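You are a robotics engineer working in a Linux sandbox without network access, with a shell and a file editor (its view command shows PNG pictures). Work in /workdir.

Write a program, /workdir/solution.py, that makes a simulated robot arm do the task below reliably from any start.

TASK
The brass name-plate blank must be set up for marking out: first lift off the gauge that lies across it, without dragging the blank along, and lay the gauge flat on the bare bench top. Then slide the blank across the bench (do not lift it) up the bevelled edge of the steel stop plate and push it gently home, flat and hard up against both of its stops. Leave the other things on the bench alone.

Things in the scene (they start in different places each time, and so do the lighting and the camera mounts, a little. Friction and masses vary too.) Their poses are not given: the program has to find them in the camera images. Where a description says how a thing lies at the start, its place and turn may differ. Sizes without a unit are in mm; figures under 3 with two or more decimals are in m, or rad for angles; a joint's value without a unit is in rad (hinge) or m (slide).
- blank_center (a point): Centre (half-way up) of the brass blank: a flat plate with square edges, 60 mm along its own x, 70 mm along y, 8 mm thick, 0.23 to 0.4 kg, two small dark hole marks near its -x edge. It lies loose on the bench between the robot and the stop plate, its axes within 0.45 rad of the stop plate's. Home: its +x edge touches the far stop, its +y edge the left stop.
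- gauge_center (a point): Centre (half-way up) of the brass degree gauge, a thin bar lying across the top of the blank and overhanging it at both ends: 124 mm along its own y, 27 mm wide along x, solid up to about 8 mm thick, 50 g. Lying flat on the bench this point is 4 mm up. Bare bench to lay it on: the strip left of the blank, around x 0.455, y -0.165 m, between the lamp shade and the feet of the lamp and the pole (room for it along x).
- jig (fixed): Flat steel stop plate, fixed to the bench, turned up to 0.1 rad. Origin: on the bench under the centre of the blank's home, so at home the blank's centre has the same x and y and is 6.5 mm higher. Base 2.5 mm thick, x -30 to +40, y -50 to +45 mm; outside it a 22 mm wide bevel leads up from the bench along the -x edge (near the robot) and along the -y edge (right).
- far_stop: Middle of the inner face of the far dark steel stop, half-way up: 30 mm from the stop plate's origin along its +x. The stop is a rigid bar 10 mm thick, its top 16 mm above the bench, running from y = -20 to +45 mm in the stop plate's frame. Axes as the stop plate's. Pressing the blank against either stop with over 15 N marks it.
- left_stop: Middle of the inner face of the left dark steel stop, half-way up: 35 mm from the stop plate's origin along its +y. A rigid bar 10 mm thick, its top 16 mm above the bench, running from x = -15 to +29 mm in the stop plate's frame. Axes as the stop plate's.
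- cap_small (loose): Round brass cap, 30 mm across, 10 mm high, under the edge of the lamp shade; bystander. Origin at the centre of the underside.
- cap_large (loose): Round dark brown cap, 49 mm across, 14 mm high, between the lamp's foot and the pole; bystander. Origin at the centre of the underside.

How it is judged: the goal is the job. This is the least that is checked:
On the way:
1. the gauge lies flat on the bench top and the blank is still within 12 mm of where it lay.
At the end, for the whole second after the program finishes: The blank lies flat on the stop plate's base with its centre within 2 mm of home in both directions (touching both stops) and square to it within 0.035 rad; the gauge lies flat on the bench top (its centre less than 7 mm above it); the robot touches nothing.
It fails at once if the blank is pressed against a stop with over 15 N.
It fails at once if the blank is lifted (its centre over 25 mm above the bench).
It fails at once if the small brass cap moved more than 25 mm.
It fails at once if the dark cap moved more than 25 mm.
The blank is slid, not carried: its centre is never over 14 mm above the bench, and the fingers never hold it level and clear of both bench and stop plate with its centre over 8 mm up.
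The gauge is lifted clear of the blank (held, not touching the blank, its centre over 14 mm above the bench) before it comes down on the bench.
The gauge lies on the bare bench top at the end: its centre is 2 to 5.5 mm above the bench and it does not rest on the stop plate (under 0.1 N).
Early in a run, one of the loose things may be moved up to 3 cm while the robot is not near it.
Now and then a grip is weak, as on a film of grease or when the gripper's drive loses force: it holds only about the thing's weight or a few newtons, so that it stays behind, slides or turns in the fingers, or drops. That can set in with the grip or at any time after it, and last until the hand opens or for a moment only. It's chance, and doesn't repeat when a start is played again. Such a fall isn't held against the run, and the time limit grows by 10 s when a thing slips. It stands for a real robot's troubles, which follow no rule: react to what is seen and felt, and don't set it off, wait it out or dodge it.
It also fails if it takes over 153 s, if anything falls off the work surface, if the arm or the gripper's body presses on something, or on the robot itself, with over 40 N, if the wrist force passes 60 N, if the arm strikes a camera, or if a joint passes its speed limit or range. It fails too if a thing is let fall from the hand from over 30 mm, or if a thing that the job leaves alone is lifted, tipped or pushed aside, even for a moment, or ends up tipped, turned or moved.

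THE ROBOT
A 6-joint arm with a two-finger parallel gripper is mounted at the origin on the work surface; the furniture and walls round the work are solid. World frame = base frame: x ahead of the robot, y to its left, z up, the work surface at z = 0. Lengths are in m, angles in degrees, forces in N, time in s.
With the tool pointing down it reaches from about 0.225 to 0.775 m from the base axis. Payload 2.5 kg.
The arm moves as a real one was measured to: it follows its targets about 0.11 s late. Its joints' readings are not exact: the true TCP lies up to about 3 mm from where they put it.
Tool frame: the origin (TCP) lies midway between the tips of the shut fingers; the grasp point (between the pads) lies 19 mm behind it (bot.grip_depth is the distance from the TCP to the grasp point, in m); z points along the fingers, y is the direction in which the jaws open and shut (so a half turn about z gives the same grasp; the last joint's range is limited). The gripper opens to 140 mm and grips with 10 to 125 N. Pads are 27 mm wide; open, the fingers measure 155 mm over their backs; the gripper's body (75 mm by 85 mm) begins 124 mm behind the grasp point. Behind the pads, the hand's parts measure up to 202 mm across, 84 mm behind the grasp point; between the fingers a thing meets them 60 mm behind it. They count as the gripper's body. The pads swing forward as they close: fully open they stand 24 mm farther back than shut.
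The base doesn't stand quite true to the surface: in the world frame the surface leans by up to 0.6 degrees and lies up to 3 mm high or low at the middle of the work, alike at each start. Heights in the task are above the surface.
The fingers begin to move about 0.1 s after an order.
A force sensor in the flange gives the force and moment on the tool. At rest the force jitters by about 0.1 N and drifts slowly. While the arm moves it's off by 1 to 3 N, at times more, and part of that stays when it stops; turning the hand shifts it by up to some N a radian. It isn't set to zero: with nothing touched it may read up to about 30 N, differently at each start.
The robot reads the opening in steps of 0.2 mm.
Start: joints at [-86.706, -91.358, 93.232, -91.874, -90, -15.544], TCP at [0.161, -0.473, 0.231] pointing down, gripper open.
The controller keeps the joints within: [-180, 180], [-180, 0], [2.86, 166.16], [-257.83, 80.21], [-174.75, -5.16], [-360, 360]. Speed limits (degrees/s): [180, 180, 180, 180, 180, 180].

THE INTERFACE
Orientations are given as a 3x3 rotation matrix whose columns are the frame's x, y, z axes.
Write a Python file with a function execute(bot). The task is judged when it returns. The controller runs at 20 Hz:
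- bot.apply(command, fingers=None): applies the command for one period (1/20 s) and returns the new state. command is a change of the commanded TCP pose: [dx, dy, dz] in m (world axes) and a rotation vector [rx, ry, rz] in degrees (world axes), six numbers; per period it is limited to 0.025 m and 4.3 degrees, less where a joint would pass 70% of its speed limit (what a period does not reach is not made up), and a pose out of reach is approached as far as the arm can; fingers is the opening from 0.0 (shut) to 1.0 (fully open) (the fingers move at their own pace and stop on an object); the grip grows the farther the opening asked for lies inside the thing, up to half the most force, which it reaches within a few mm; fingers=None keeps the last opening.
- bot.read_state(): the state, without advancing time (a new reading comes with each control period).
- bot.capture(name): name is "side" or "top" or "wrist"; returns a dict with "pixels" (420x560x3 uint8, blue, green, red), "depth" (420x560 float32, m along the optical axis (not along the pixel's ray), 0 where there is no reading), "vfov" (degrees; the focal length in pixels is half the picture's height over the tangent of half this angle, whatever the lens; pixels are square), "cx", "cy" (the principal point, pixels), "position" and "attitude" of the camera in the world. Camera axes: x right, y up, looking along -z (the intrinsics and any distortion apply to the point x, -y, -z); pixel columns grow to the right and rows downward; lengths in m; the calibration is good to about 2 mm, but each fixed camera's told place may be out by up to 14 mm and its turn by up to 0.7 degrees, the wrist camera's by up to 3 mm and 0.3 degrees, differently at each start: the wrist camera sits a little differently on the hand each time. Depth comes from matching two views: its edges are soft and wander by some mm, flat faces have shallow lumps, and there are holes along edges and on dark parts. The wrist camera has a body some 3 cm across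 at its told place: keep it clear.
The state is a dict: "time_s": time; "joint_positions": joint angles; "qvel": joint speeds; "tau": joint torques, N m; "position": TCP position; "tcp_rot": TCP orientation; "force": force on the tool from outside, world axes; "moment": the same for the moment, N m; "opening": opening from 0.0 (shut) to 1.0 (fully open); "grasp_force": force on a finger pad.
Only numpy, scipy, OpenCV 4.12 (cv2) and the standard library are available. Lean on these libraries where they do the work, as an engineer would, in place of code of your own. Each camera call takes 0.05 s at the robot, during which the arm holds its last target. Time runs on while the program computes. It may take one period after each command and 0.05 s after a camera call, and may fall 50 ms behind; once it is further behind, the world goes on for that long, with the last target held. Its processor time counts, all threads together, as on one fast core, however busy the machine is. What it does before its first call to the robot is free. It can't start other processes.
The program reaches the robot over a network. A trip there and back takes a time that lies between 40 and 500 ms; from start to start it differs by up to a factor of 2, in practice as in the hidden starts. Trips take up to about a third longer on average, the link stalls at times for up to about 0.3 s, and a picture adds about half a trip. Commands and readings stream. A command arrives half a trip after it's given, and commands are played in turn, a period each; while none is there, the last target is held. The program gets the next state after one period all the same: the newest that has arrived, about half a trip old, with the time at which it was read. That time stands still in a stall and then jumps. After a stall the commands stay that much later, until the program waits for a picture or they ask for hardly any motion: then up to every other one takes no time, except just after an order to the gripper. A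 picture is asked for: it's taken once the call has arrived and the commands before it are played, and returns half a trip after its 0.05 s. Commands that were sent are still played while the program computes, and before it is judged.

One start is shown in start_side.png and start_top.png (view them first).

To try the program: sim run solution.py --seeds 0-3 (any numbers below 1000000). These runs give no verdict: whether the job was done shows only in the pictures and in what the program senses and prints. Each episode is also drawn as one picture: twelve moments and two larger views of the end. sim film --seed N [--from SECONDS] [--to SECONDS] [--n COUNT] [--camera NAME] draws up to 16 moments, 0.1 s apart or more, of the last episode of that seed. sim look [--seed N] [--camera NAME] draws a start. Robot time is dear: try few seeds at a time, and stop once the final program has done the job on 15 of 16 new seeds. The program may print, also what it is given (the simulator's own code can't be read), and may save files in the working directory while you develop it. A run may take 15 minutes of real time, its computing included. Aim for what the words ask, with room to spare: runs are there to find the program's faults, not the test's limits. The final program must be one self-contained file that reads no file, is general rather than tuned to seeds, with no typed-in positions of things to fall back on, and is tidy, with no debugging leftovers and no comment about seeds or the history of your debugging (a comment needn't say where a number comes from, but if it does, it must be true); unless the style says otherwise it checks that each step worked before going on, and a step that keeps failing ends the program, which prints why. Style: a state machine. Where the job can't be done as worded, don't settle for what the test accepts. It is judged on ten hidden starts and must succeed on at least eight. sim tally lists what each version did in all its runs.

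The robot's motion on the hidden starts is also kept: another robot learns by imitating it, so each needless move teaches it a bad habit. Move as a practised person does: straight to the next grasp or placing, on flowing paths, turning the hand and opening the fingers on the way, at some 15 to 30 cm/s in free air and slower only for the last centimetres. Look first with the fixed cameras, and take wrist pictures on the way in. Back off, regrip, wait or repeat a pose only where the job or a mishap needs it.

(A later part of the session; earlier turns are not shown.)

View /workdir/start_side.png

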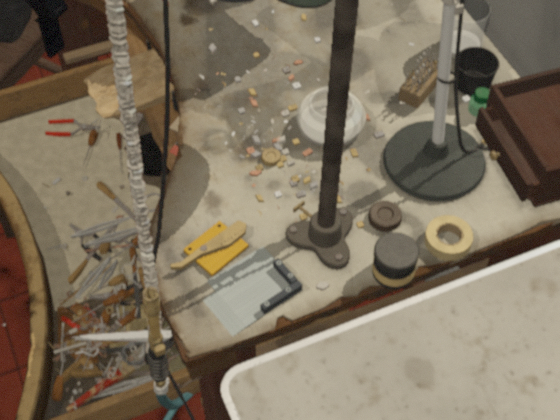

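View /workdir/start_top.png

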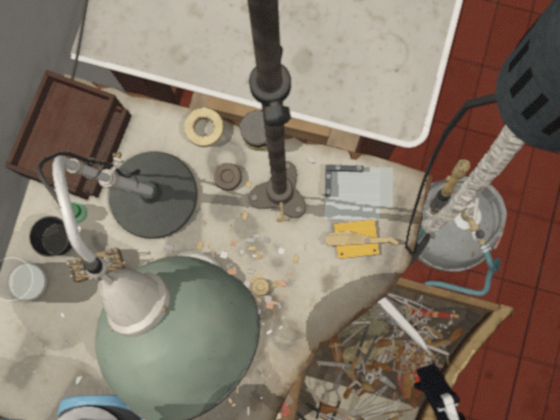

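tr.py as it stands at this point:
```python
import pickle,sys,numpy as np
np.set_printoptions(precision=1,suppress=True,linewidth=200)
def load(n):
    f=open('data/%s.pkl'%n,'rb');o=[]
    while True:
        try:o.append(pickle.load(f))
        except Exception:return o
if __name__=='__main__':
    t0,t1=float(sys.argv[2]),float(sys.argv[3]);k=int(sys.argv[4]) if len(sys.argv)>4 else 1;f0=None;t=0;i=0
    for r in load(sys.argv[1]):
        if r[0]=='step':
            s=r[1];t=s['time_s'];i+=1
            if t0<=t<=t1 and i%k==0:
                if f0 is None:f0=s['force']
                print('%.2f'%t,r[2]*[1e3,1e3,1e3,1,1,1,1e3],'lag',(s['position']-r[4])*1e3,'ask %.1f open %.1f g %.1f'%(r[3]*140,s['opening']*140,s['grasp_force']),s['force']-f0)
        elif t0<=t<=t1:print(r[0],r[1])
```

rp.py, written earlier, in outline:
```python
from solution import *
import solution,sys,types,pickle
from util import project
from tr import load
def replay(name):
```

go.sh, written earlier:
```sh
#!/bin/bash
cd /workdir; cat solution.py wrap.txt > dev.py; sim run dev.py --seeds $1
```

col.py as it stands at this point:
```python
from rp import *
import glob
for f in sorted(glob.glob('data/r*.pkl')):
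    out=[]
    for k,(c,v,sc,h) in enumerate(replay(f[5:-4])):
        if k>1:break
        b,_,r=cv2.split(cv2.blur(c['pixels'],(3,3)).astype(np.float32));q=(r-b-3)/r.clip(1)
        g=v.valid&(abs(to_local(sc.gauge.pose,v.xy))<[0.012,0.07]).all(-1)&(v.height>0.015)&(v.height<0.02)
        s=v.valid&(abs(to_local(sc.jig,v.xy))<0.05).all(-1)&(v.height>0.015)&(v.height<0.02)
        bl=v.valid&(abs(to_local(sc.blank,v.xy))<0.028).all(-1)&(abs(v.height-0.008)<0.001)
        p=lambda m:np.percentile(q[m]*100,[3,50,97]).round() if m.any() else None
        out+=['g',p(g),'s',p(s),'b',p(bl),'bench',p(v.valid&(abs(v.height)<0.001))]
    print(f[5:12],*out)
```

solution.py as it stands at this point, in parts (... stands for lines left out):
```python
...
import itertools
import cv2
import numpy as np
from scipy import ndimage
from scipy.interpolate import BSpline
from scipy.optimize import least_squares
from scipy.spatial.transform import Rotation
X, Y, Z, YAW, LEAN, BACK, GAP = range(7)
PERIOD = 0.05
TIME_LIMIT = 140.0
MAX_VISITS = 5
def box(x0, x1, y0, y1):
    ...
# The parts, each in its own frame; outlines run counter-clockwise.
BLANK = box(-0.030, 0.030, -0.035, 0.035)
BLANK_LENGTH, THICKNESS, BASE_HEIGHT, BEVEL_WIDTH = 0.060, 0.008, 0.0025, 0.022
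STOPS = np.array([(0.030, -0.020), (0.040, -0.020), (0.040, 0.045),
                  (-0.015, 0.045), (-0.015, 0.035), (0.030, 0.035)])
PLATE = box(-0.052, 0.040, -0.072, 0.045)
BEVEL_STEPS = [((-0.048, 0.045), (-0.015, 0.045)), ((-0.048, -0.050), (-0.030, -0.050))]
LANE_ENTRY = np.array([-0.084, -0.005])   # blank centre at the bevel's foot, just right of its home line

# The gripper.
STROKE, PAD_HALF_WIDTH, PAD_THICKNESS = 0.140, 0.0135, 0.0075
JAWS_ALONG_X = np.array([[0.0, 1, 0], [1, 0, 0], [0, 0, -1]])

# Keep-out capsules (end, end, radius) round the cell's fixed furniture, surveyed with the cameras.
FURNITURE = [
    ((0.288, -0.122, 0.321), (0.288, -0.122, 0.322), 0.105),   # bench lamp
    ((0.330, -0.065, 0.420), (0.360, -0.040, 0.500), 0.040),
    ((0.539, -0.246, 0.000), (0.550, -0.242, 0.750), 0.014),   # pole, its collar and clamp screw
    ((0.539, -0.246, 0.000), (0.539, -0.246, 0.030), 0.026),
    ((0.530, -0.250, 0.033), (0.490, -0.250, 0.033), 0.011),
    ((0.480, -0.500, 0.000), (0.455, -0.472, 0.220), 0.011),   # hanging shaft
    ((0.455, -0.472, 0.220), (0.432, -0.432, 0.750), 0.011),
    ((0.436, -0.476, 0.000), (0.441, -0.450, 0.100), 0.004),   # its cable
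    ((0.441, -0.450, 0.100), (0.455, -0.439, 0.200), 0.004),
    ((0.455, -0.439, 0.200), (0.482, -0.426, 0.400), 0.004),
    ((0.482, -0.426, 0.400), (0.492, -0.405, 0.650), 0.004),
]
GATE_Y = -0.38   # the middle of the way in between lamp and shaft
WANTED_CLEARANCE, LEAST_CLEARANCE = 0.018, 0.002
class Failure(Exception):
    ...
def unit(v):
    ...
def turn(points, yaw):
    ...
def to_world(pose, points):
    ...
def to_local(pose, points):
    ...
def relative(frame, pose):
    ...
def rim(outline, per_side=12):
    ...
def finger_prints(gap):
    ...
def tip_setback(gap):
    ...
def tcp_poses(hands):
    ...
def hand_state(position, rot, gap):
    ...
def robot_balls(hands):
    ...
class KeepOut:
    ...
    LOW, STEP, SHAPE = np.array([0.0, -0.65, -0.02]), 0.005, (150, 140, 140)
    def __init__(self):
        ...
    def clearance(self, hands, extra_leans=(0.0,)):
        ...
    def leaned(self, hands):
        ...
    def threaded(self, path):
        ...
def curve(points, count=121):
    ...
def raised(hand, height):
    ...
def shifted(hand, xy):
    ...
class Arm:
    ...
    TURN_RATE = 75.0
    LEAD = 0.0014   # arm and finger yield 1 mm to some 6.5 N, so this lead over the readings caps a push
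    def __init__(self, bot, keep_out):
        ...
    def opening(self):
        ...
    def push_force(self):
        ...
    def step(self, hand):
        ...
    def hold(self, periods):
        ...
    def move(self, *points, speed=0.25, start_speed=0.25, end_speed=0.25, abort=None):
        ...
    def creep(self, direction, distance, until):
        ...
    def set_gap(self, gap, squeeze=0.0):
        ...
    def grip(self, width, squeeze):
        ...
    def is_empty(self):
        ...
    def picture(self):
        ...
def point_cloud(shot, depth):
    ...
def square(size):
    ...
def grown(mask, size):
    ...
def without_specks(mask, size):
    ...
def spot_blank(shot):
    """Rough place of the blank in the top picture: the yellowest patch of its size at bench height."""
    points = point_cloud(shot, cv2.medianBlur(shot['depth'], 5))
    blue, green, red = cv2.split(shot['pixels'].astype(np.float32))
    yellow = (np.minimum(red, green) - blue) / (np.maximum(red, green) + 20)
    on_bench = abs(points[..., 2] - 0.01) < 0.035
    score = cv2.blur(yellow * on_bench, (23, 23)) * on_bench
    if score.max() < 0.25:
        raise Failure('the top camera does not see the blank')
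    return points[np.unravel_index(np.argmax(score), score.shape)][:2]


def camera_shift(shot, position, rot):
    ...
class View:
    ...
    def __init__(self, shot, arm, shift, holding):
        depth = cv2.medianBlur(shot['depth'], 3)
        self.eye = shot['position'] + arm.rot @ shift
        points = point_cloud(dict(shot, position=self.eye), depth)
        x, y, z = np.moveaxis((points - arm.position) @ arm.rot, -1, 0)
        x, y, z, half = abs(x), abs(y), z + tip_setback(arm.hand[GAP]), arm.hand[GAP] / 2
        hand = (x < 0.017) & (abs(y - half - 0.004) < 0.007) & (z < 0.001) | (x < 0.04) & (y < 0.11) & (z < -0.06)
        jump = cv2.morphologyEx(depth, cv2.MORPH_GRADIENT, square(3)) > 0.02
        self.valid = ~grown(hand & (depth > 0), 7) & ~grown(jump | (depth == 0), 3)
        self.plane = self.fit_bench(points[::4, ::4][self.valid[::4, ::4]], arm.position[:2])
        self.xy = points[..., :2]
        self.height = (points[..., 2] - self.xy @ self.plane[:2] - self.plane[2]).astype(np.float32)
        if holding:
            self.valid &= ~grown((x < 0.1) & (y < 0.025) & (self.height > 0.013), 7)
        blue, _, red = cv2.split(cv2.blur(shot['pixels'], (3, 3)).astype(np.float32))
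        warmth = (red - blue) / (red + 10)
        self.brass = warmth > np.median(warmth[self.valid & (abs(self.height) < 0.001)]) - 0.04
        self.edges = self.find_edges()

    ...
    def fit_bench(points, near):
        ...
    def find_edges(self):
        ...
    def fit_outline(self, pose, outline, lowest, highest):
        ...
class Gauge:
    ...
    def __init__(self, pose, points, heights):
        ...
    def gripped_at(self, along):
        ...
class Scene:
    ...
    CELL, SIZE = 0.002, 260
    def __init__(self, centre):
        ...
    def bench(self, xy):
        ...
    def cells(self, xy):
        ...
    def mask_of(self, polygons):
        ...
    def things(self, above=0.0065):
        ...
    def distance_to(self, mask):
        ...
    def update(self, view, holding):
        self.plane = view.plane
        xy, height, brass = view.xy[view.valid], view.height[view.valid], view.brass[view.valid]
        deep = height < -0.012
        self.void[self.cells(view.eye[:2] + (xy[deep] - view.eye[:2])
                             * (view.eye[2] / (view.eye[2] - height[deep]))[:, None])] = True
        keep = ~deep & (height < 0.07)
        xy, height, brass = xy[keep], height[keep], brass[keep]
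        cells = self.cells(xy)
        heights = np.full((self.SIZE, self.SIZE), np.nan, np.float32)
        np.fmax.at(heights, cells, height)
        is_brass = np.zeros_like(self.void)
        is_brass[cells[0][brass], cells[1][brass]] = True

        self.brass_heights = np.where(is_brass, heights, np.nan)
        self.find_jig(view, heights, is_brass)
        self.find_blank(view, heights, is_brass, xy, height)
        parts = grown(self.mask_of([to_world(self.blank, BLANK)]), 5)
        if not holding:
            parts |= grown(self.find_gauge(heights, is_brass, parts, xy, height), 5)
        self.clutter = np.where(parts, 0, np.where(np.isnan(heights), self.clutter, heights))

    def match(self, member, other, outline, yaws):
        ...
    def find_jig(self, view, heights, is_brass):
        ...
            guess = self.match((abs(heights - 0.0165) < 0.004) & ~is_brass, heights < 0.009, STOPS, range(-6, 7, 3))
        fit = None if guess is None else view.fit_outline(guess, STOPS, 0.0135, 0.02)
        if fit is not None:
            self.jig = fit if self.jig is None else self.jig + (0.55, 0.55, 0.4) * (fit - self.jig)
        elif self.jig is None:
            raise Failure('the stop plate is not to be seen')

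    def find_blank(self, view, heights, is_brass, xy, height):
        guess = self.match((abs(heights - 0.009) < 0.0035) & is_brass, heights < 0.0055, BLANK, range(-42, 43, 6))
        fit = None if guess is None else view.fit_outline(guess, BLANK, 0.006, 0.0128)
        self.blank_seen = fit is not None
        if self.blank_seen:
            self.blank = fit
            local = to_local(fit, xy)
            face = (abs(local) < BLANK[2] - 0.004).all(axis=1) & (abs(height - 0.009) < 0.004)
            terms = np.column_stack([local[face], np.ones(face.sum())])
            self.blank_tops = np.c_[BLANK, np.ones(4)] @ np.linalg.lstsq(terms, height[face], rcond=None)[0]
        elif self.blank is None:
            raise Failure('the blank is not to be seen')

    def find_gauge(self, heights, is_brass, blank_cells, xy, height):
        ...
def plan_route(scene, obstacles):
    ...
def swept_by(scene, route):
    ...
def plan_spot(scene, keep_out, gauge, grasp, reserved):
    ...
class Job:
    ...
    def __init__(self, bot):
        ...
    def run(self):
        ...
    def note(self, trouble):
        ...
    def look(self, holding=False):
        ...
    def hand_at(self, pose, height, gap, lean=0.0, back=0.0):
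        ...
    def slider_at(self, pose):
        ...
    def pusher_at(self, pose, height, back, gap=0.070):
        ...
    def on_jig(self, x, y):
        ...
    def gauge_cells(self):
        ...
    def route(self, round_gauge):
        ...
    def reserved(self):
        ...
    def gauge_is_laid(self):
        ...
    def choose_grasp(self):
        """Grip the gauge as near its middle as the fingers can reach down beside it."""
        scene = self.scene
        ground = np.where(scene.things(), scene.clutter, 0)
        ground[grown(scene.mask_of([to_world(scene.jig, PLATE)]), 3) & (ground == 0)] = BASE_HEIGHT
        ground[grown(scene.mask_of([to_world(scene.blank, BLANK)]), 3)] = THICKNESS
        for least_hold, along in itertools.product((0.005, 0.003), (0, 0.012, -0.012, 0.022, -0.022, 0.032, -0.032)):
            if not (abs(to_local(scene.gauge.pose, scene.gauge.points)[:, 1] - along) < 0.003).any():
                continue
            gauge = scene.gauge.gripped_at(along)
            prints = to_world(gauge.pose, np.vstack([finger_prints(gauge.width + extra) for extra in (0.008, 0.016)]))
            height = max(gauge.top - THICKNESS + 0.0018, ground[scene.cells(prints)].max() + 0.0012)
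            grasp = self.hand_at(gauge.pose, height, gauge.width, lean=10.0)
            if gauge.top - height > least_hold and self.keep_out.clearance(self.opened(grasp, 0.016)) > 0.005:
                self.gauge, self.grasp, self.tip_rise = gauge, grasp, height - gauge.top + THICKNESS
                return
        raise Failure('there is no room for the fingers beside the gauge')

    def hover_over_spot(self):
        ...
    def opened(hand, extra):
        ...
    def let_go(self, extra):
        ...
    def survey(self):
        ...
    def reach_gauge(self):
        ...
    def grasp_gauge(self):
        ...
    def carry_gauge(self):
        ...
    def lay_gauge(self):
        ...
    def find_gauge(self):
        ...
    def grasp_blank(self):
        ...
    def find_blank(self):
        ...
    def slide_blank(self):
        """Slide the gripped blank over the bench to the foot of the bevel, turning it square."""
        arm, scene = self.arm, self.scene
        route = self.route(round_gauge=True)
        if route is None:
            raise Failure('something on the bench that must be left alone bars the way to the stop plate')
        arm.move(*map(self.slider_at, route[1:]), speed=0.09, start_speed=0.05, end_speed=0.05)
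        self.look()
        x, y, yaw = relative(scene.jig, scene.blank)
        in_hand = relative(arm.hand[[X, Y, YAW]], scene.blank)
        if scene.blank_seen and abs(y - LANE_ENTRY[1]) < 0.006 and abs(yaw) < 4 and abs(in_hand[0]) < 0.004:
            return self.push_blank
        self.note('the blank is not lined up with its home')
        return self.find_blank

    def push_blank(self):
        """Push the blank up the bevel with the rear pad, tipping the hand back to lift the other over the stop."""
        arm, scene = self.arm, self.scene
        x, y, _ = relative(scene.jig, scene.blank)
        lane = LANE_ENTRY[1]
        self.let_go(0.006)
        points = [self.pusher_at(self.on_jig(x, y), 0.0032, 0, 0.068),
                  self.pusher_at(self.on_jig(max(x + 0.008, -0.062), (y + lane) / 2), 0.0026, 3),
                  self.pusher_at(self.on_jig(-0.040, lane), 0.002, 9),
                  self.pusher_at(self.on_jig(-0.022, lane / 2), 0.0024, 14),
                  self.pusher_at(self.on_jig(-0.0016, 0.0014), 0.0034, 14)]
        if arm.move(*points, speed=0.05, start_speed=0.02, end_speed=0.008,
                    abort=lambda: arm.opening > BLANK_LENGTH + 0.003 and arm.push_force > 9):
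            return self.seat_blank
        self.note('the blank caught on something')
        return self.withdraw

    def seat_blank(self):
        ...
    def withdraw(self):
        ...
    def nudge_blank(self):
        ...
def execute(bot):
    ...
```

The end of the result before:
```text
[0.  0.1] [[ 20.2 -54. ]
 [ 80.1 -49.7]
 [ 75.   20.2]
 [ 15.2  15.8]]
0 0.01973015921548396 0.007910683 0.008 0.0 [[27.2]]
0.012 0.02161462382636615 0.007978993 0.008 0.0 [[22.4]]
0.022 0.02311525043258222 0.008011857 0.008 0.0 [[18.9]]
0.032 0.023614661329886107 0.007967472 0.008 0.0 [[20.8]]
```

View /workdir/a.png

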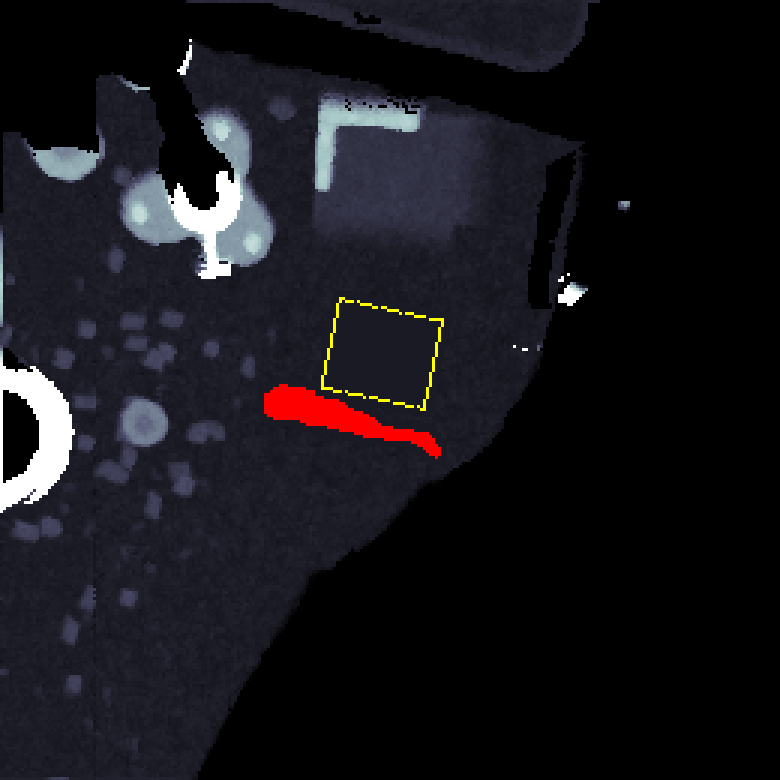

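```bash
cd /workdir; python - <<'E'
s=open('solution.py').read()
def rep(a,b):
    global s
    assert s.count(a)==1,a
    s=s.replace(a,b)
rep('''        for least_hold, along in itertools.product((0.005, 0.003), (0, 0.012, -0.012, 0.022, -0.022, 0.032, -0.032)):
            if not (abs(to_local(scene.gauge.pose, scene.gauge.points)[:, 1] - along) < 0.003).any():
                continue
''','''        first, last = np.percentile(scene.gauge.outline[:, 1], (0, 100))
        places = sorted((along for along in np.arange(-8, 9) * 0.008 if first + 0.004 < along < last - 0.004), key=abs)
        for least_hold, along in itertools.product((0.005, 0.003), places):
''')
rep("            if gauge.top - height > least_hold and self.keep_out.clearance(self.opened(grasp, 0.016)) > 0.005:\n",
"""            reachable = self.keep_out.clearance(self.opened(grasp, 0.016)).min() > 0.005
            if reachable and gauge.top - height > least_hold and gauge.width > 0.012:
""")
rep("np.array([-0.084, -0.005])","np.array([-0.084, -0.0065])")
rep("abs(y - LANE_ENTRY[1]) < 0.006 and","-0.013 < y < -0.002 and")
rep("lane = LANE_ENTRY[1]","lane = -0.005   # keeps the blank's corner clear of the left stop's near end")
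open('solution.py','w').write(s)
f=open('fault.txt').read().replace("f = 0.0605 / 0.14","f = 0.066 / 0.14").replace("and s.k > 8","and s.k > SLIP_AT");open('fault.txt','w').write(f)
E
f(){ (cat solution.py wrap.txt; echo "DROP_AT=$2;SLIP_AT=$3"; cat fault.txt) > devf.py; sim run devf.py --seeds $1; }; f 4 0.012 999; f 18 -1 12
```

```text
seed 4: ran (45.46 s, 1.61 s of it while the program computed)
  peaks (forces smoothed over 0.04 s; joint_speed as a share of its limit): {'wrist_N': 19.3, 'joint_speed': 0.42}
  printed:
      0.0 survey [ 161.5 -473.2  255.1 -161.2   -0.     0.   139.9]
    log r290623
          jig [ 552.7 -366.9   -3. ] blank True [-122.2   -4.2   -9.1] [8.3 8.6 8.9 8.6] gauge (array([ 438.6, -353.9,  -17.8]), array([22.6, 15.7])) cpu 0.08
      3.4 reach_gauge [ 309.1 -380.   120.   -60.    25.     0.    50. ]
          jig [ 553.7 -367.1   -3.2] blank True [-121.    -5.8   -9.4] [8.3 8.4 8.6 8.5] gauge (array([ 440.4, -354.8,  -17.2]), array([22.2, 15.9])) cpu 0.07
      5.5 grasp_gauge [ 438.6 -354.    61.5  -17.8    5.    -0.    46.6]
      7.0 carry_gauge [ 440.4 -354.8   15.6  -17.2    4.    -0.    22.2]
          jig [ 553.2 -366.4   -4.4] blank False [-120.3   -8.9   -8.2] [8.3 8.4 8.6 8.5] gauge False cpu 0.06
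    8.6 s: the gauge slipped out of the fingers
      8.6 find_gauge [ 352.4 -306.8   28.2    0.    14.     0.    22.2]
          jig [ 553.5 -366.5   -4.5] blank True [-121.4   -9.1   -6.5] [9.3 7.6 7.5 9.2] gauge (array([ 413.3, -332.3,   -4.6]), array([21.2, 16. ])) cpu 0.07
     10.2 reach_gauge [ 381.4 -361.    95.3    0.     0.     0.    76. ]
          jig [ 554.1 -366.6   -4.4] blank True [-120.8   -8.3   -7.8] [9.4 7.3 7.  9.1] gauge (array([ 413.9, -330.7,   -3.7]), array([20.4, 15.9])) cpu 0.07
     11.6 grasp_gauge [ 413.3 -332.6   61.7   -4.6   10.     0.    45.2]
     13.0 carry_gauge [ 413.9 -330.7   15.1   -3.7   10.    -0.    20.4]
    13.7 s: the gauge slipped out of the fingers
     13.7 find_gauge [ 358.6 -299.    36.6   -0.    14.9    0.    20.4]
          jig [ 554.1 -366.5   -4.2] blank True [-121.9   -7.4   -8.3] [8.3 8.1 8.  8.2] gauge (array([ 393.8, -325.1,   -8.4]), array([22.4,  7.9])) cpu 0.07
     15.2 reach_gauge [ 371.2 -345.    95.4    0.     0.     0.    76. ]
          jig [ 554.3 -366.5   -4.6] blank True [-141.2   -5.3    1.8] [7.9 8.  8.2 8.1] gauge None cpu 0.08
    16.6 s: the gauge is not where it was
     16.6 find_gauge [ 396.6 -301.7   53.3   -8.4   14.     0.    47.5]
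          jig [ 553.9 -366.4   -4.3] blank True [-121.2   -8.1   -8.3] [8.3 8.  8.  8.2] gauge (array([ 393.9, -326.4,   -8.5]), array([21.8,  7.9])) cpu 0.07
     18.2 reach_gauge [ 381.7 -331.5   95.2    0.     2.     0.    76. ]
          jig [ 554.3 -366.7   -4.5] blank True [-141.6   -4.4    1.2] [7.7 8.3 8.4 7.8] gauge None cpu 0.07
    19.6 s: the gauge is not where it was
     19.6 find_gauge [ 396.7 -302.9   53.5   -8.5   13.     0.    47.1]
          jig [ 554.1 -366.6   -4.8] blank True [-121.4   -9.    -8. ] [8.2 8.  8.1 8.3] gauge (array([ 393.9, -327. ,   -8.4]), array([21.6,  7.8])) cpu 0.07
     21.1 reach_gauge [ 381.7 -332.7   95.3    0.     2.     0.    76. ]
          jig [ 554.2 -366.7   -4.7] blank True [-121.    -8.8   -8.4] [8.1 8.2 8.2 8.1] gauge (array([ 395.2, -326.1,   -7.9]), array([21.2,  7.9])) cpu 0.07
     22.4 grasp_gauge [ 397.5 -303.6   53.6   -8.4   13.     0.    47.8]
     23.9 carry_gauge [ 397.3 -302.2    6.8   -7.9   13.    -0.    23.8]
          jig [ 554.2 -366.7   -4.7] blank False [-121.    -8.8   -8.4] [8.1 8.2 8.2 8.1] gauge False cpu 0.06
     25.3 lay_gauge [ 357.3 -286.2   36.6    0.    17.     0.    23.8]
          jig [ 554.1 -366.5   -4.5] blank True [-121.2   -8.7   -7.5] [8.1 8.1 8.2 8.3] gauge None cpu 0.07
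     28.0 grasp_blank [ 406.4 -337.8   75.3   -8.5    2.     0.    76. ]
     29.6 slide_blank [ 432.5 -365.6    9.4  -12.1    0.    -0.    60. ]
          jig [ 554.3 -366.8   -4.6] blank True [-84.6  -6.6  -0.4] [8.2 8.1 8.1 8.2] gauge (array([ 357.7, -312.8,   -0.6]), array([22.4,  7.9])) cpu 0.07
     31.1 push_blank [ 469.8 -366.3    9.4   -4.5   -1.     0.    60. ]
     33.8 seat_blank [ 556.2 -372.3    9.7   -4.6   -1.    14.    70. ]
     36.4 withdraw [ 560.4 -370.3    9.7   -4.6   -1.    14.    70. ]
          jig [ 554.2 -367.3   -4.4] blank True [ 0.2 -2.3  0.3] [10.8 10.6 10.4 10.6] gauge None cpu 0.07
    38.1 s: the blank is seen 0.2 mm, -2.3 mm and 0.3 degrees from home
     38.1 nudge_blank [ 552.5 -369.6   44.7   -4.6   -1.    14.    70. ]
     39.2 seat_blank [ 555.8 -369.8   10.    -4.4    0.    14.    70. ]
     42.4 withdraw [ 560.8 -365.7   10.    -4.4    0.    14.    70. ]
          jig [ 554.2 -367.6   -4.2] blank True [ 0.1  0.1 -0.6] [10.7 10.6 10.4 10.6] gauge None cpu 0.07
    The blank is home: seen 0.1 mm, 0.1 mm and -0.6 degrees from it.
seed 4 drawn, picture: /workdir/pics/film_19_4.png
1 run
seed 18: ran (38.66 s, 1.06 s of it while the program computed)
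  peaks (forces smoothed over 0.04 s; joint_speed as a share of its limit): {'wrist_N': 11.19, 'joint_speed': 0.43}
  printed:
      0.0 survey [ 161.5 -473.2  255.1 -161.2    0.     0.   139.9]
    log r264126
          jig [ 549.6 -373.8   -4.8] blank True [-157.    65.5    7.8] [8.5 8.3 8.7 8.9] gauge (array([ 396.7, -291. ,   10.2]), array([21.6, 16.1])) cpu 0.08
      3.7 reach_gauge [ 297.1 -380.   120.   -60.    25.     0.    50. ]
          jig [ 550.2 -374.1   -5.1] blank True [-156.9   64.9    8.8] [8.6 8.3 8.4 8.7] gauge (array([ 397.9, -292.7,    9.8]), array([21.8, 15.9])) cpu 0.08
      5.8 grasp_gauge [ 396.8 -291.4   59.5   10.2   13.     0.    45.6]
      7.2 carry_gauge [ 397.9 -292.7   13.4    9.8   13.     0.    21.8]
    8.1 s: the gauge slipped out of the fingers
      8.1 find_gauge [ 310.9 -276.8   26.3   14.9   18.9    0.    21.8]
          jig [ 550.6 -373.9   -4.9] blank True [-157.2   65.6    8.5] [8.4 8.2 8.6 8.8] gauge (array([ 393.6, -275.9,   11. ]), array([23.6, 16. ])) cpu 0.07
      9.6 reach_gauge [ 339.5 -315.    93.6    0.     7.     0.    76. ]
          jig [ 550.6 -373.9   -4.9] blank True [-157.    65.6    8.5] [8.5 8.3 8.5 8.7] gauge (array([ 397.4, -291.6,   10.2]), array([22.7, 16. ])) cpu 0.06
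     11.1 grasp_gauge [ 393.7 -276.4   59.7   11.    16.     0.    47.6]
     12.5 carry_gauge [ 397.4 -291.6   13.4   10.2   13.    -0.    22.7]
          jig [ 550.6 -373.9   -4.9] blank True [-157.    65.5    8.3] [8.1 8.  8.2 8.3] gauge False cpu 0.07
     14.2 lay_gauge [ 309.4 -275.6   36.    15.    19.     0.    22.7]
          jig [ 551.1 -374.3   -4.4] blank True [-157.3   67.1    7.4] [8.1 8.1 8.2 8.3] gauge None cpu 0.07
     16.9 grasp_blank [ 368.1 -288.4   73.3    7.5   11.     0.    76. ]
     18.4 slide_blank [ 399.4 -295.3    5.3    3.1   13.    -0.    60. ]
          jig [ 550.9 -374.3   -4.7] blank True [-86.7   6.3  10.7] [8.2 8.1 8.2 8.3] gauge (array([ 311.1, -281.8,   12.9]), array([21.8,  8. ])) cpu 0.07
    20.6 s: the blank is not lined up with its home
     20.6 find_blank [ 466.9 -374.4    7.8   -4.4   -2.     0.    60. ]
          jig [ 550.8 -374.2   -4.9] blank True [-86.8   5.6  11.4] [8.3 8.2 8.1 8.2] gauge (array([ 310.5, -276.3,   15.1]), array([23.3,  8. ])) cpu 0.07
     22.3 grasp_blank [ 465.  -360.9   54.7    6.     0.     0.    76. ]
     23.7 slide_blank [ 464.8 -361.2    8.1    6.6    0.    -0.    60. ]
          jig [ 550.8 -374.3   -5.1] blank True [-84.4  -6.3   0.1] [8.7 8.7 8.1 8.2] gauge (array([ 310.7, -281.2,   13. ]), array([21.7,  8. ])) cpu 0.07
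     24.9 push_blank [ 466.6 -373.6    8.    -4.9   -2.     0.    60. ]
     27.7 seat_blank [ 552.7 -379.6    8.7   -5.1   -2.    14.    70. ]
     29.9 withdraw [ 556.2 -377.8    8.7   -5.1   -2.    14.    70. ]
          jig [ 550.7 -374.6   -4.8] blank True [-0.5 -2.9 -0. ] [10.7 10.5 10.5 10.8] gauge None cpu 0.07
    31.5 s: the blank is seen -0.5 mm, -2.9 mm and -0.0 degrees from home
     31.5 nudge_blank [ 548.2 -377.1   43.7   -5.1   -2.    14.    70. ]
     32.6 seat_blank [ 552.4 -377.3    8.8   -4.8   -2.    14.    70. ]
     35.5 withdraw [ 556.6 -372.9    8.8   -4.8   -2.    14.    70. ]
          jig [ 550.7 -374.8   -4.6] blank True [-0.2  0.   0.1] [10.7 10.5 10.5 10.7] gauge None cpu 0.07
    The blank is home: seen -0.2 mm, 0.0 mm and 0.1 degrees from it.
seed 18 drawn, picture: /workdir/pics/film_20_18.png
1 run
```

```bash
cd /workdir; python tr.py r290623 12.8 13.8 1 | cut -c1-150; python tr.py r290623 23.4 27 3 | cut -c1-150; python - <<'E'
import cv2,numpy as np
o=[]
for k,l in enumerate(open('looks.txt')):
    im=cv2.imread(l.split()[1])[120:320,190:450].astype(np.float32);b,g,r=cv2.split(im);m=np.maximum(r,g);w=(m-b)/(m+10)
    y=(np.minimum(r,g)-b)/(m+20);sc=cv2.blur(y,(23,23));sc[:,215:]=0;v,u=np.unravel_index(sc.argmax(),sc.shape)
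    p=w[v-14:v+14,u-14:u+14];o.append((k+16,np.percentile(p,75),np.median(w[60:150,60:190]),sc.max()))
o=np.array(o);print(np.sort(o[:,1]-o[:,2]).round(2),np.sort(o[:,3]).round(2))
E
```

```text
12.83 [ 413.9 -330.7   15.1   -3.7   10.    -0.    20.4] lag [-0.1  0.1  0.4] ask 17.4 open 36.4 g 0.0 [0. 0. 0.]
12.88 [ 413.9 -330.7   15.1   -3.7   10.    -0.    20.4] lag [-0.   0.1  0.2] ask 17.4 open 36.4 g 0.0 [-0.5  0.3  0.3]
12.93 [ 413.9 -330.7   15.1   -3.7   10.    -0.    20.4] lag [-0.   0.   0.1] ask 17.4 open 30.5 g 0.0 [-0.7  0.3  0.4]
12.97 [ 413.9 -330.7   15.1   -3.7   10.    -0.    20.4] lag [-0.  0.  0.] ask 17.4 open 22.6 g 8.8 [-1.7  0.4  2.4]
state carry_gauge
13.03 [ 413.9 -330.7   15.1   -3.7   10.    -0.    20.4] lag [ 0.  -0.1  0.2] ask 17.4 open 19.1 g 41.9 [-1.4  0.8  4.2]
13.07 [ 413.9 -330.7   15.2   -3.7   10.     0.    20.4] lag [ 0.  -0.1  0.1] ask 17.4 open 19.1 g 42.0 [-1.2  0.9  3.7]
13.12 [ 413.9 -330.7   15.7   -3.7   10.     0.    20.4] lag [ 0.  -0.1 -0.4] ask 17.4 open 19.1 g 42.0 [-1.   0.8  3.9]
13.18 [ 413.9 -330.7   17.    -3.7   10.     0.    20.4] lag [ 0.4 -0.7 -1.1] ask 17.4 open 18.8 g 33.0 [-0.8 -2.1 22.7]
13.22 [ 413.9 -330.7   19.3   -3.7   10.     0.    20.4] lag [ 0.6 -1.2 -3. ] ask 17.4 open 18.8 g 28.1 [-2.  -1.8 20.4]
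13.26 [ 413.8 -330.6   22.9   -3.7   10.     0.    20.4] lag [ 0.7 -1.3 -6.4] ask 17.4 open 19.9 g 14.2 [-0.7 -1.2 13.2]
13.31 [ 413.2 -330.2   27.3   -3.6   10.1    0.    20.4] lag [  1.   -1.1 -11.4] ask 17.4 open 21.4 g 3.8 [-1.1  0.9  3.4]
13.38 [ 411.2 -329.1   31.9   -3.5   10.2    0.    20.4] lag [  2.8  -1.7 -16.6] ask 17.4 open 21.9 g 2.6 [-0.9  0.9  2.5]
13.43 [ 407.  -326.7   35.6   -3.2   10.6    0.    20.4] lag [  6.9  -4.1 -20.5] ask 17.4 open 22.1 g 2.5 [-0.6  1.   2.1]
13.48 [ 400.3 -322.9   38.    -2.8   11.2    0.    20.4] lag [ 13.6  -7.9 -22.9] ask 17.4 open 22.1 g 2.4 [-0.7  0.7  1.8]
13.53 [ 391.4 -317.8   38.8   -2.2   12.     0.    20.4] lag [ 22.5 -12.9 -23.7] ask 17.4 open 22.1 g 1.7 [-0.7  0.5  1.4]
13.58 [ 381.5 -312.1   38.6   -1.5   12.9    0.    20.4] lag [ 32.4 -18.5 -22.8] ask 17.4 open 21.7 g 0.8 [-0.3  1.2  0.6]
13.62 [ 372.3 -306.9   37.9   -0.9   13.7    0.    20.4] lag [ 41.5 -23.7 -21.3] ask 17.4 open 20.9 g 1.2 [-0.6  0.8  0.6]
13.67 [ 365.2 -302.8   37.2   -0.5   14.3    0.    20.4] lag [ 48.6 -27.7 -18.4] ask 17.4 open 17.9 g 0.0 [-0.6  1.2 -0. ]
13.70 [ 360.7 -300.3   36.8   -0.2   14.8    0.    20.4] lag [ 52.9 -30.2 -16. ] ask 17.4 open 17.4 g 0.0 [-0.5  0.9 -0.8]
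state find_gauge
13.77 [ 358.6 -299.4   37.8   -0.    14.9   -0.    44. ] lag [ 53.9 -30.8 -10.5] ask 44.0 open 17.4 g 0.0 [-0.6  0.1 -0.6]
13.78 [ 358.6 -299.4   37.8   -0.    14.9   -0.    44. ] lag [ 53.3 -30.4  -9.1] ask 44.0 open 17.4 g 0.0 [-0.1  0.2  0.1]
23.54 [ 397.3 -302.2    6.8   -7.9   13.    -0.    23.8] lag [-0.1  0.1  5.1] ask 20.8 open 39.8 g 0.0 [0. 0. 0.]
23.71 [ 397.3 -302.2    6.8   -7.9   13.    -0.    23.8] lag [-0.1  0.1  0.4] ask 20.8 open 39.8 g 0.0 [-0.9 -0.8  0.8]
23.83 [ 397.3 -302.2    6.8   -7.9   13.    -0.    23.8] lag [-0.  0.  0.] ask 20.8 open 27.7 g 0.0 [-0.7 -0.8  1.4]
state carry_gauge
24.01 [ 397.3 -302.2    6.9   -7.9   13.     0.    23.8] lag [ 0.1 -0.1  0.1] ask 20.8 open 21.9 g 30.8 [-1.4  0.5  5.4]
24.15 [ 397.3 -302.2   11.    -7.9   13.     0.    23.8] lag [ 0.1 -0.1 -4. ] ask 20.8 open 21.9 g 30.8 [-1.6  0.3  5.3]
24.31 [ 395.  -301.3   24.4   -7.5   13.2    0.    23.8] lag [  2.4  -1.  -17.5] ask 20.8 open 21.9 g 30.8 [-1.4  0.4  5.4]
24.46 [ 376.2 -293.8   35.    -3.7   15.1    0.    23.8] lag [ 21.1  -8.4 -28.2] ask 20.8 open 21.9 g 30.4 [-0.5 -0.1  0.2]
24.60 [ 358.9 -286.8   36.6   -0.3   16.8    0.    23.8] lag [ 38.2 -15.2 -25.5] ask 20.8 open 21.9 g 30.4 [-0.1  0.3 -0.7]
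holding True
24.75 [ 357.3 -286.2   36.6    0.    17.     0.    23.8] lag [ 36.  -14.3 -12.8] ask 20.8 open 21.9 g 30.5 [ 1.9 -0.2  0.2]
cap wrist
state lay_gauge
25.58 [ 357.3 -286.2   35.8    0.    17.     0.    23.8] lag [-0.   0.   0.8] ask 20.8 open 21.9 g 30.5 [0.1 0.1 0.4]
25.73 [ 357.3 -286.2   28.5    0.    17.     0.    23.8] lag [-0.   0.   8.1] ask 20.8 open 21.9 g 30.5 [-0.1  0.   0.2]
25.90 [ 357.3 -286.2   17.1    0.    17.     0.    23.8] lag [-0.   0.  19.4] ask 20.8 open 21.9 g 30.5 [ 0.2 -0.2  0.4]
26.03 [ 357.3 -286.2    9.     0.    17.     0.    23.8] lag [ 0.  -0.1 25.9] ask 20.8 open 21.9 g 30.5 [0.1 0.3 0.9]
26.18 [ 357.3 -286.2    6.     0.    17.     0.    23.8] lag [ 0.  -0.1 21.2] ask 20.8 open 21.9 g 30.5 [ 0.5 -0.3  0.6]
26.35 [ 357.3 -286.4    6.4   -0.    17.    -0.    35.8] lag [-0.   0.   9.7] ask 35.8 open 21.9 g 30.5 [-0.7  0.9 -0.1]
26.49 [ 357.3 -286.4    6.4   -0.    17.    -0.    35.8] lag [-0.   0.   2.9] ask 35.8 open 21.9 g 30.3 [-1.3  0.8  1.3]
26.63 [ 357.3 -286.4    9.4    0.    17.     0.    35.8] lag [-0.   0.  -2.5] ask 35.8 open 21.9 g 30.7 [-1.9  1.6  9.1]
26.80 [ 358.1 -287.2   26.2   -0.1   16.7    0.    36.4] lag [ -0.8   0.8 -19.6] ask 38.1 open 35.4 g 0.0 [-0.4  0.5  1.6]
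26.93 [ 369.6 -299.2   50.2   -2.1   13.3    0.    45.8] lag [-12.3  12.7 -42.1] ask 51.7 open 35.7 g 0.0 [-0.5  0.6  1.4]
[0.31 0.33 0.34 0.35 0.36 0.36 0.36 0.36 0.36 0.36 0.36 0.37 0.38 0.38
 0.38 0.39 0.39 0.39 0.39 0.39 0.39 0.4  0.4  0.4  0.41 0.42 0.42 0.43
 0.43 0.43 0.43 0.43 0.43 0.43 0.43 0.43 0.44 0.44 0.44 0.44 0.44 0.45
 0.45 0.45 0.46 0.46 0.48 0.48] [0.29 0.31 0.31 0.32 0.32 0.32 0.33 0.33 0.33 0.33 0.33 0.34 0.34 0.34
 0.34 0.34 0.34 0.34 0.34 0.35 0.35 0.35 0.35 0.35 0.35 0.35 0.35 0.36
 0.36 0.36 0.37 0.37 0.37 0.38 0.38 0.38 0.38 0.38 0.39 0.39 0.39 0.39
 0.39 0.4  0.4  0.41 0.42 0.44]
```

```bash
cd /workdir; python - <<'E'
s=open('solution.py').read()
def rep(a,b):
    global s
    assert s.count(a)==1,a
    s=s.replace(a,b)
def span(a,b,new):
    global s
    i=s.index(a);j=s.index(b,i);s=s[:i]+new+s[j:]
span("        blue, _, red = cv2.split(cv2.blur","        self.edges =",'''        blue, green, red = cv2.split(cv2.blur(shot['pixels'], (3, 3)).astype(np.float32))
        warmth = (np.maximum(red, green) - blue) / (np.maximum(red, green) + 10)
        bench = np.median(warmth[self.valid & (abs(self.height) < 0.001)])
        self.brass = warmth > bench - 0.04
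        self.yellow = warmth > 0.41 + 0.45 * bench   # the blank is a deeper yellow than the other brass
''')
span("        xy, height, brass = view.xy[view.valid]","        if not holding:",'''        deep = view.valid & (view.height < -0.012)
        through_top = view.eye[2] / (view.eye[2] - view.height[deep])
        self.void[self.cells(view.eye[:2] + (view.xy[deep] - view.eye[:2]) * through_top[:, None])] = True
        keep = view.valid & ~deep & (view.height < 0.07)
        xy, height = view.xy[keep], view.height[keep]
        heights = np.full((self.SIZE, self.SIZE), np.nan, np.float32)
        np.fmax.at(heights, self.cells(xy), height)
        is_brass, is_yellow = np.zeros((2, self.SIZE, self.SIZE), bool)
        is_brass[self.cells(view.xy[keep & view.brass])] = True
        is_yellow[self.cells(view.xy[keep & view.yellow])] = True
        blank_face = is_yellow & (abs(heights - 0.009) < 0.0035)

        self.brass_heights = np.where(is_brass, heights, np.nan)
        self.find_jig(view, heights, is_brass)
        self.find_blank(view, heights, blank_face, xy, height)
        parts = grown(self.mask_of([to_world(self.blank, BLANK)]) | without_specks(blank_face, 5), 5)
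''')
rep("def find_blank(self, view, heights, is_brass, xy, height):\n        guess = self.match((abs(heights - 0.009) < 0.0035) & is_brass, heights < 0.0055, BLANK, range(-42, 43, 6))",
"def find_blank(self, view, heights, blank_face, xy, height):\n        guess = self.match(blank_face, (heights < 0.0125) & ~blank_face, BLANK, range(-42, 43, 6))")
rep("score.max() < 0.25","score.max() < 0.2")
open('solution.py','w').write(s)
E
cat > reall.py <<'E'
from rp import *
import glob
m=[1e3,1e3,1]
for f in sorted(glob.glob('data/r*.pkl')):
    o=[]
    for c,v,sc,h in replay(f[5:-4]):
        o.append(('%.0f,%.0f,%.0f'%tuple(relative(sc.jig,sc.blank)*m) if sc.blank_seen else '-')+('H' if h else 'G' if sc.gauge else ''))
    print(f[5:-4],*o)
E
python reall.py; python - <<'E'
import cv2,numpy as np
o=[]
for k,l in enumerate(open('looks.txt')):
    im=cv2.imread(l.split()[1]).astype(np.float32);b,g,r=cv2.split(im);m=np.maximum(r,g)
    sc=cv2.blur((np.minimum(r,g)-b)/(m+20),(23,23));o.append(sc[200:300,270:410].max()-max(sc[:170,:400].max(),sc[:,:240].max()))
print(np.sort(o).round(2))
E
```

```text
r258307 -160,43,32G -159,43,32G -H -159,43,33G -85,-4,-1G 0,0,-0
r264126 -157,66,8G -157,65,9G -157,66,9G -157,66,8G -157,66,8H -157,67,7 -87,6,11G -87,6,11G -84,-6,0G -0,-3,-0 -0,0,0
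r267360 -103,-65,-18G -103,-65,-18G -H -104,-66,-18G -84,-9,0G -1,-0,-1
r270012 -131,58,12G -130,57,14G -H -131,56,14G -G -H -131,56,14G -G -H -130,55,14G -84,-1,2G -0,0,-0
r279807 -102,99,-11G -101,98,-11G -102,97,-10H -102,97,-10 -102,98,-10G -85,-3,-0G -0,0,-0
r290623 -122,-4,-9G -121,-6,-9G -H -121,-9,-6G -121,-8,-8G -122,-7,-8G -121,-9,-9G -121,-8,-8G -121,-8,-9G -121,-9,-8G -121,-9,-8G -H -121,-9,-8 -85,-7,-0G 0,-2,0 0,0,-0
r296803 -98,13,21G -98,12,21G -98,13,22H -98,12,21G -85,-4,-0G 0,0,1
r297550 -88,6,23G -87,6,22G -H -87,5,22G -84,-4,1G -1,0,-1G
r300614 -93,-48,-25G -92,-49,-24G -H -92,-51,-24G -84,-7,-0G -0,0,0G
[0.1  0.13 0.13 0.13 0.13 0.14 0.14 0.14 0.14 0.14 0.15 0.15 0.15 0.15
 0.15 0.15 0.15 0.16 0.16 0.16 0.16 0.16 0.17 0.17 0.17 0.17 0.17 0.17
 0.18 0.18 0.19 0.19 0.19 0.19 0.2  0.2  0.2  0.21 0.21 0.21 0.21 0.21
 0.21 0.22 0.22 0.23 0.24 0.26]
```

```bash
cd /workdir; ./go.sh 100-107 > o1.txt; grep -vE "^ +[0-9.]+ [a-z_]+ \[|^ +jig|printed|drawn" o1.txt
```

```text
seed 100: ran (21.82 s, 0.62 s of it while the program computed)
  peaks (forces smoothed over 0.04 s; joint_speed as a share of its limit): {'wrist_N': 7.61, 'joint_speed': 0.42}
    log r260181
    The blank is home: seen -0.5 mm, -0.5 mm and -1.3 degrees from it.
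seed 101: ran (23.17 s, 0.61 s of it while the program computed)
  peaks (forces smoothed over 0.04 s; joint_speed as a share of its limit): {'wrist_N': 17.28, 'joint_speed': 0.42}
    log r267025
    The blank is home: seen -0.0 mm, -0.4 mm and 0.4 degrees from it.
seed 102: ran (23.19 s, 0.6 s of it while the program computed)
  peaks (forces smoothed over 0.04 s; joint_speed as a share of its limit): {'wrist_N': 9.51, 'joint_speed': 0.43}
    log r299918
    The blank is home: seen -0.6 mm, -0.1 mm and -0.7 degrees from it.
seed 103: ran (25.42 s, 0.61 s of it while the program computed)
  peaks (forces smoothed over 0.04 s; joint_speed as a share of its limit): {'wrist_N': 8.7, 'joint_speed': 0.4}
    log r274607
    The blank is home: seen -0.4 mm, 0.2 mm and -0.4 degrees from it.
seed 104: ran (21.59 s, 0.61 s of it while the program computed)
  peaks (forces smoothed over 0.04 s; joint_speed as a share of its limit): {'wrist_N': 9.83, 'joint_speed': 0.42}
    log r264280
    The blank is home: seen -0.1 mm, 0.0 mm and 0.1 degrees from it.
seed 105: ran (22.18 s, 0.61 s of it while the program computed)
  peaks (forces smoothed over 0.04 s; joint_speed as a share of its limit): {'wrist_N': 8.24, 'joint_speed': 0.42}
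    log r281361
    The blank is home: seen 0.1 mm, 0.0 mm and 0.2 degrees from it.
seed 106: ran (23.52 s, 0.59 s of it while the program computed)
  peaks (forces smoothed over 0.04 s; joint_speed as a share of its limit): {'wrist_N': 9.97, 'joint_speed': 0.45}
    log r255702
    The blank is home: seen -0.7 mm, 0.1 mm and 0.2 degrees from it.
seed 107: ran (23.19 s, 0.6 s of it while the program computed)
  peaks (forces smoothed over 0.04 s; joint_speed as a share of its limit): {'wrist_N': 7.54, 'joint_speed': 0.39}
    log r264980
    The blank is home: seen -0.4 mm, -0.3 mm and -0.1 degrees from it.
8 run
```

```bash
cd /workdir; cat > stats.py <<'E'
from rp import *
import re
KO=KeepOut();ims=[]
txt=open(sys.argv[1]).read()
for seed,name in zip(re.findall(r'seed (\d+): ',txt),re.findall(r'log (r\d+)',txt)):
    R=load(name);st=None;pk={};H=[];f0=None;g={}
    for r in R:
        if r[0]=='state':st=r[1];f0=None
        if r[0]=='step':
            s=r[1];f0=s['force'] if f0 is None else f0;pk[st]=max(pk.get(st,0),np.linalg.norm(s['force']-f0));H.append(r[2])
            if st in('seat_blank','withdraw'):g['seat']=max(g.get('seat',0),2*s['grasp_force'])
            if st=='push_blank' and s['opening']>0.063/.14:g['push']=max(g.get('push',0),2*s['grasp_force'])
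            if st=='lay_gauge':g['gg']=max(g.get('gg',0),s['grasp_force'])
    B=[];
    for c,v,sc,h in replay(name):B.append((sc.blank.copy(),relative(sc.jig,sc.blank),sc.blank_tops.copy()))
    ims.append(draw(c,v,sc,2,(75,70))[:,:300])
    print(seed,'clr %.0f'%(KO.clearance(np.array(H)).min()*1e3),{k[:9]:round(float(x)) for k,x in pk.items() if x>6},{k:round(x,1) for k,x in g.items()},'drag %.1f'%(np.linalg.norm(B[3][0][:2]-B[1][0][:2])*1e3),'lane',B[-2][1]*[1e3,1e3,1],B[-2][2]*1e3)
while len(ims)%4:ims.append(ims[0]*0)
cv2.imwrite('a.png',cv2.resize(np.vstack([np.hstack(ims[i:i+4]) for i in range(0,len(ims),4)]),None,fx=1.5,fy=1.5))
E
python stats.py o1.txt
```

View /workdir/a.png

```text
100 clr 15 {'survey': 6, 'carry_gau': 7, 'seat_blan': 7, 'withdraw': 9} {'gg': 45.2, 'push': 1.7, 'seat': 5.3} drag 0.4 lane [-84.2  -5.1  -0.4] [10.8 10.9  8.2  8.1]
101 clr 8 {'survey': 7, 'grasp_gau': 6, 'slide_bla': 14, 'seat_blan': 6, 'withdraw': 8} {'gg': 23.2, 'push': 1.1, 'seat': 5.7} drag 0.9 lane [-80.9  -4.3   0.2] [9.7 9.5 8.  8.3]
102 clr 12 {'grasp_gau': 6, 'slide_bla': 6, 'seat_blan': 8, 'withdraw': 9} {'gg': 34.3, 'push': 1.2, 'seat': 6.6} drag 0.5 lane [-83.8  -5.    0.2] [8.4 8.4 8.2 8.2]
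103 clr 11 {'grasp_gau': 7, 'seat_blan': 8, 'withdraw': 8} {'gg': 33.8, 'push': 0.9, 'seat': 7.4} drag 0.3 lane [-84.1  -7.5  -0.5] [8.1 8.2 8.3 8.3]
104 clr 15 {'grasp_bla': 8, 'seat_blan': 9, 'withdraw': 10} {'gg': 27.6, 'push': 1.2, 'seat': 8.4} drag 0.1 lane [-84.1  -4.3   0.2] [8.1 8.  8.2 8.2]
105 clr 16 {'survey': 10, 'reach_gau': 7, 'carry_gau': 7, 'push_blan': 10, 'seat_blan': 7, 'withdraw': 9} {'gg': 47.3, 'push': 1.5, 'seat': 6.0} drag 0.4 lane [-84.1  -6.4   0.1] [8.2 8.2 8.2 8.2]
106 clr 18 {'survey': 7, 'carry_gau': 6, 'grasp_bla': 8, 'seat_blan': 9, 'withdraw': 11} {'gg': 37.3, 'push': 0.7, 'seat': 8.2} drag 0.9 lane [-84.9  -5.5   0.1] [8.2 8.2 8.2 8.2]
107 clr 14 {'survey': 7, 'grasp_gau': 8, 'push_blan': 7, 'seat_blan': 7, 'withdraw': 8} {'gg': 39.6, 'push': 2.2, 'seat': 5.1} drag 0.1 lane [-84.2  -6.   -0.1] [8.8 8.7 8.1 8.2]
```

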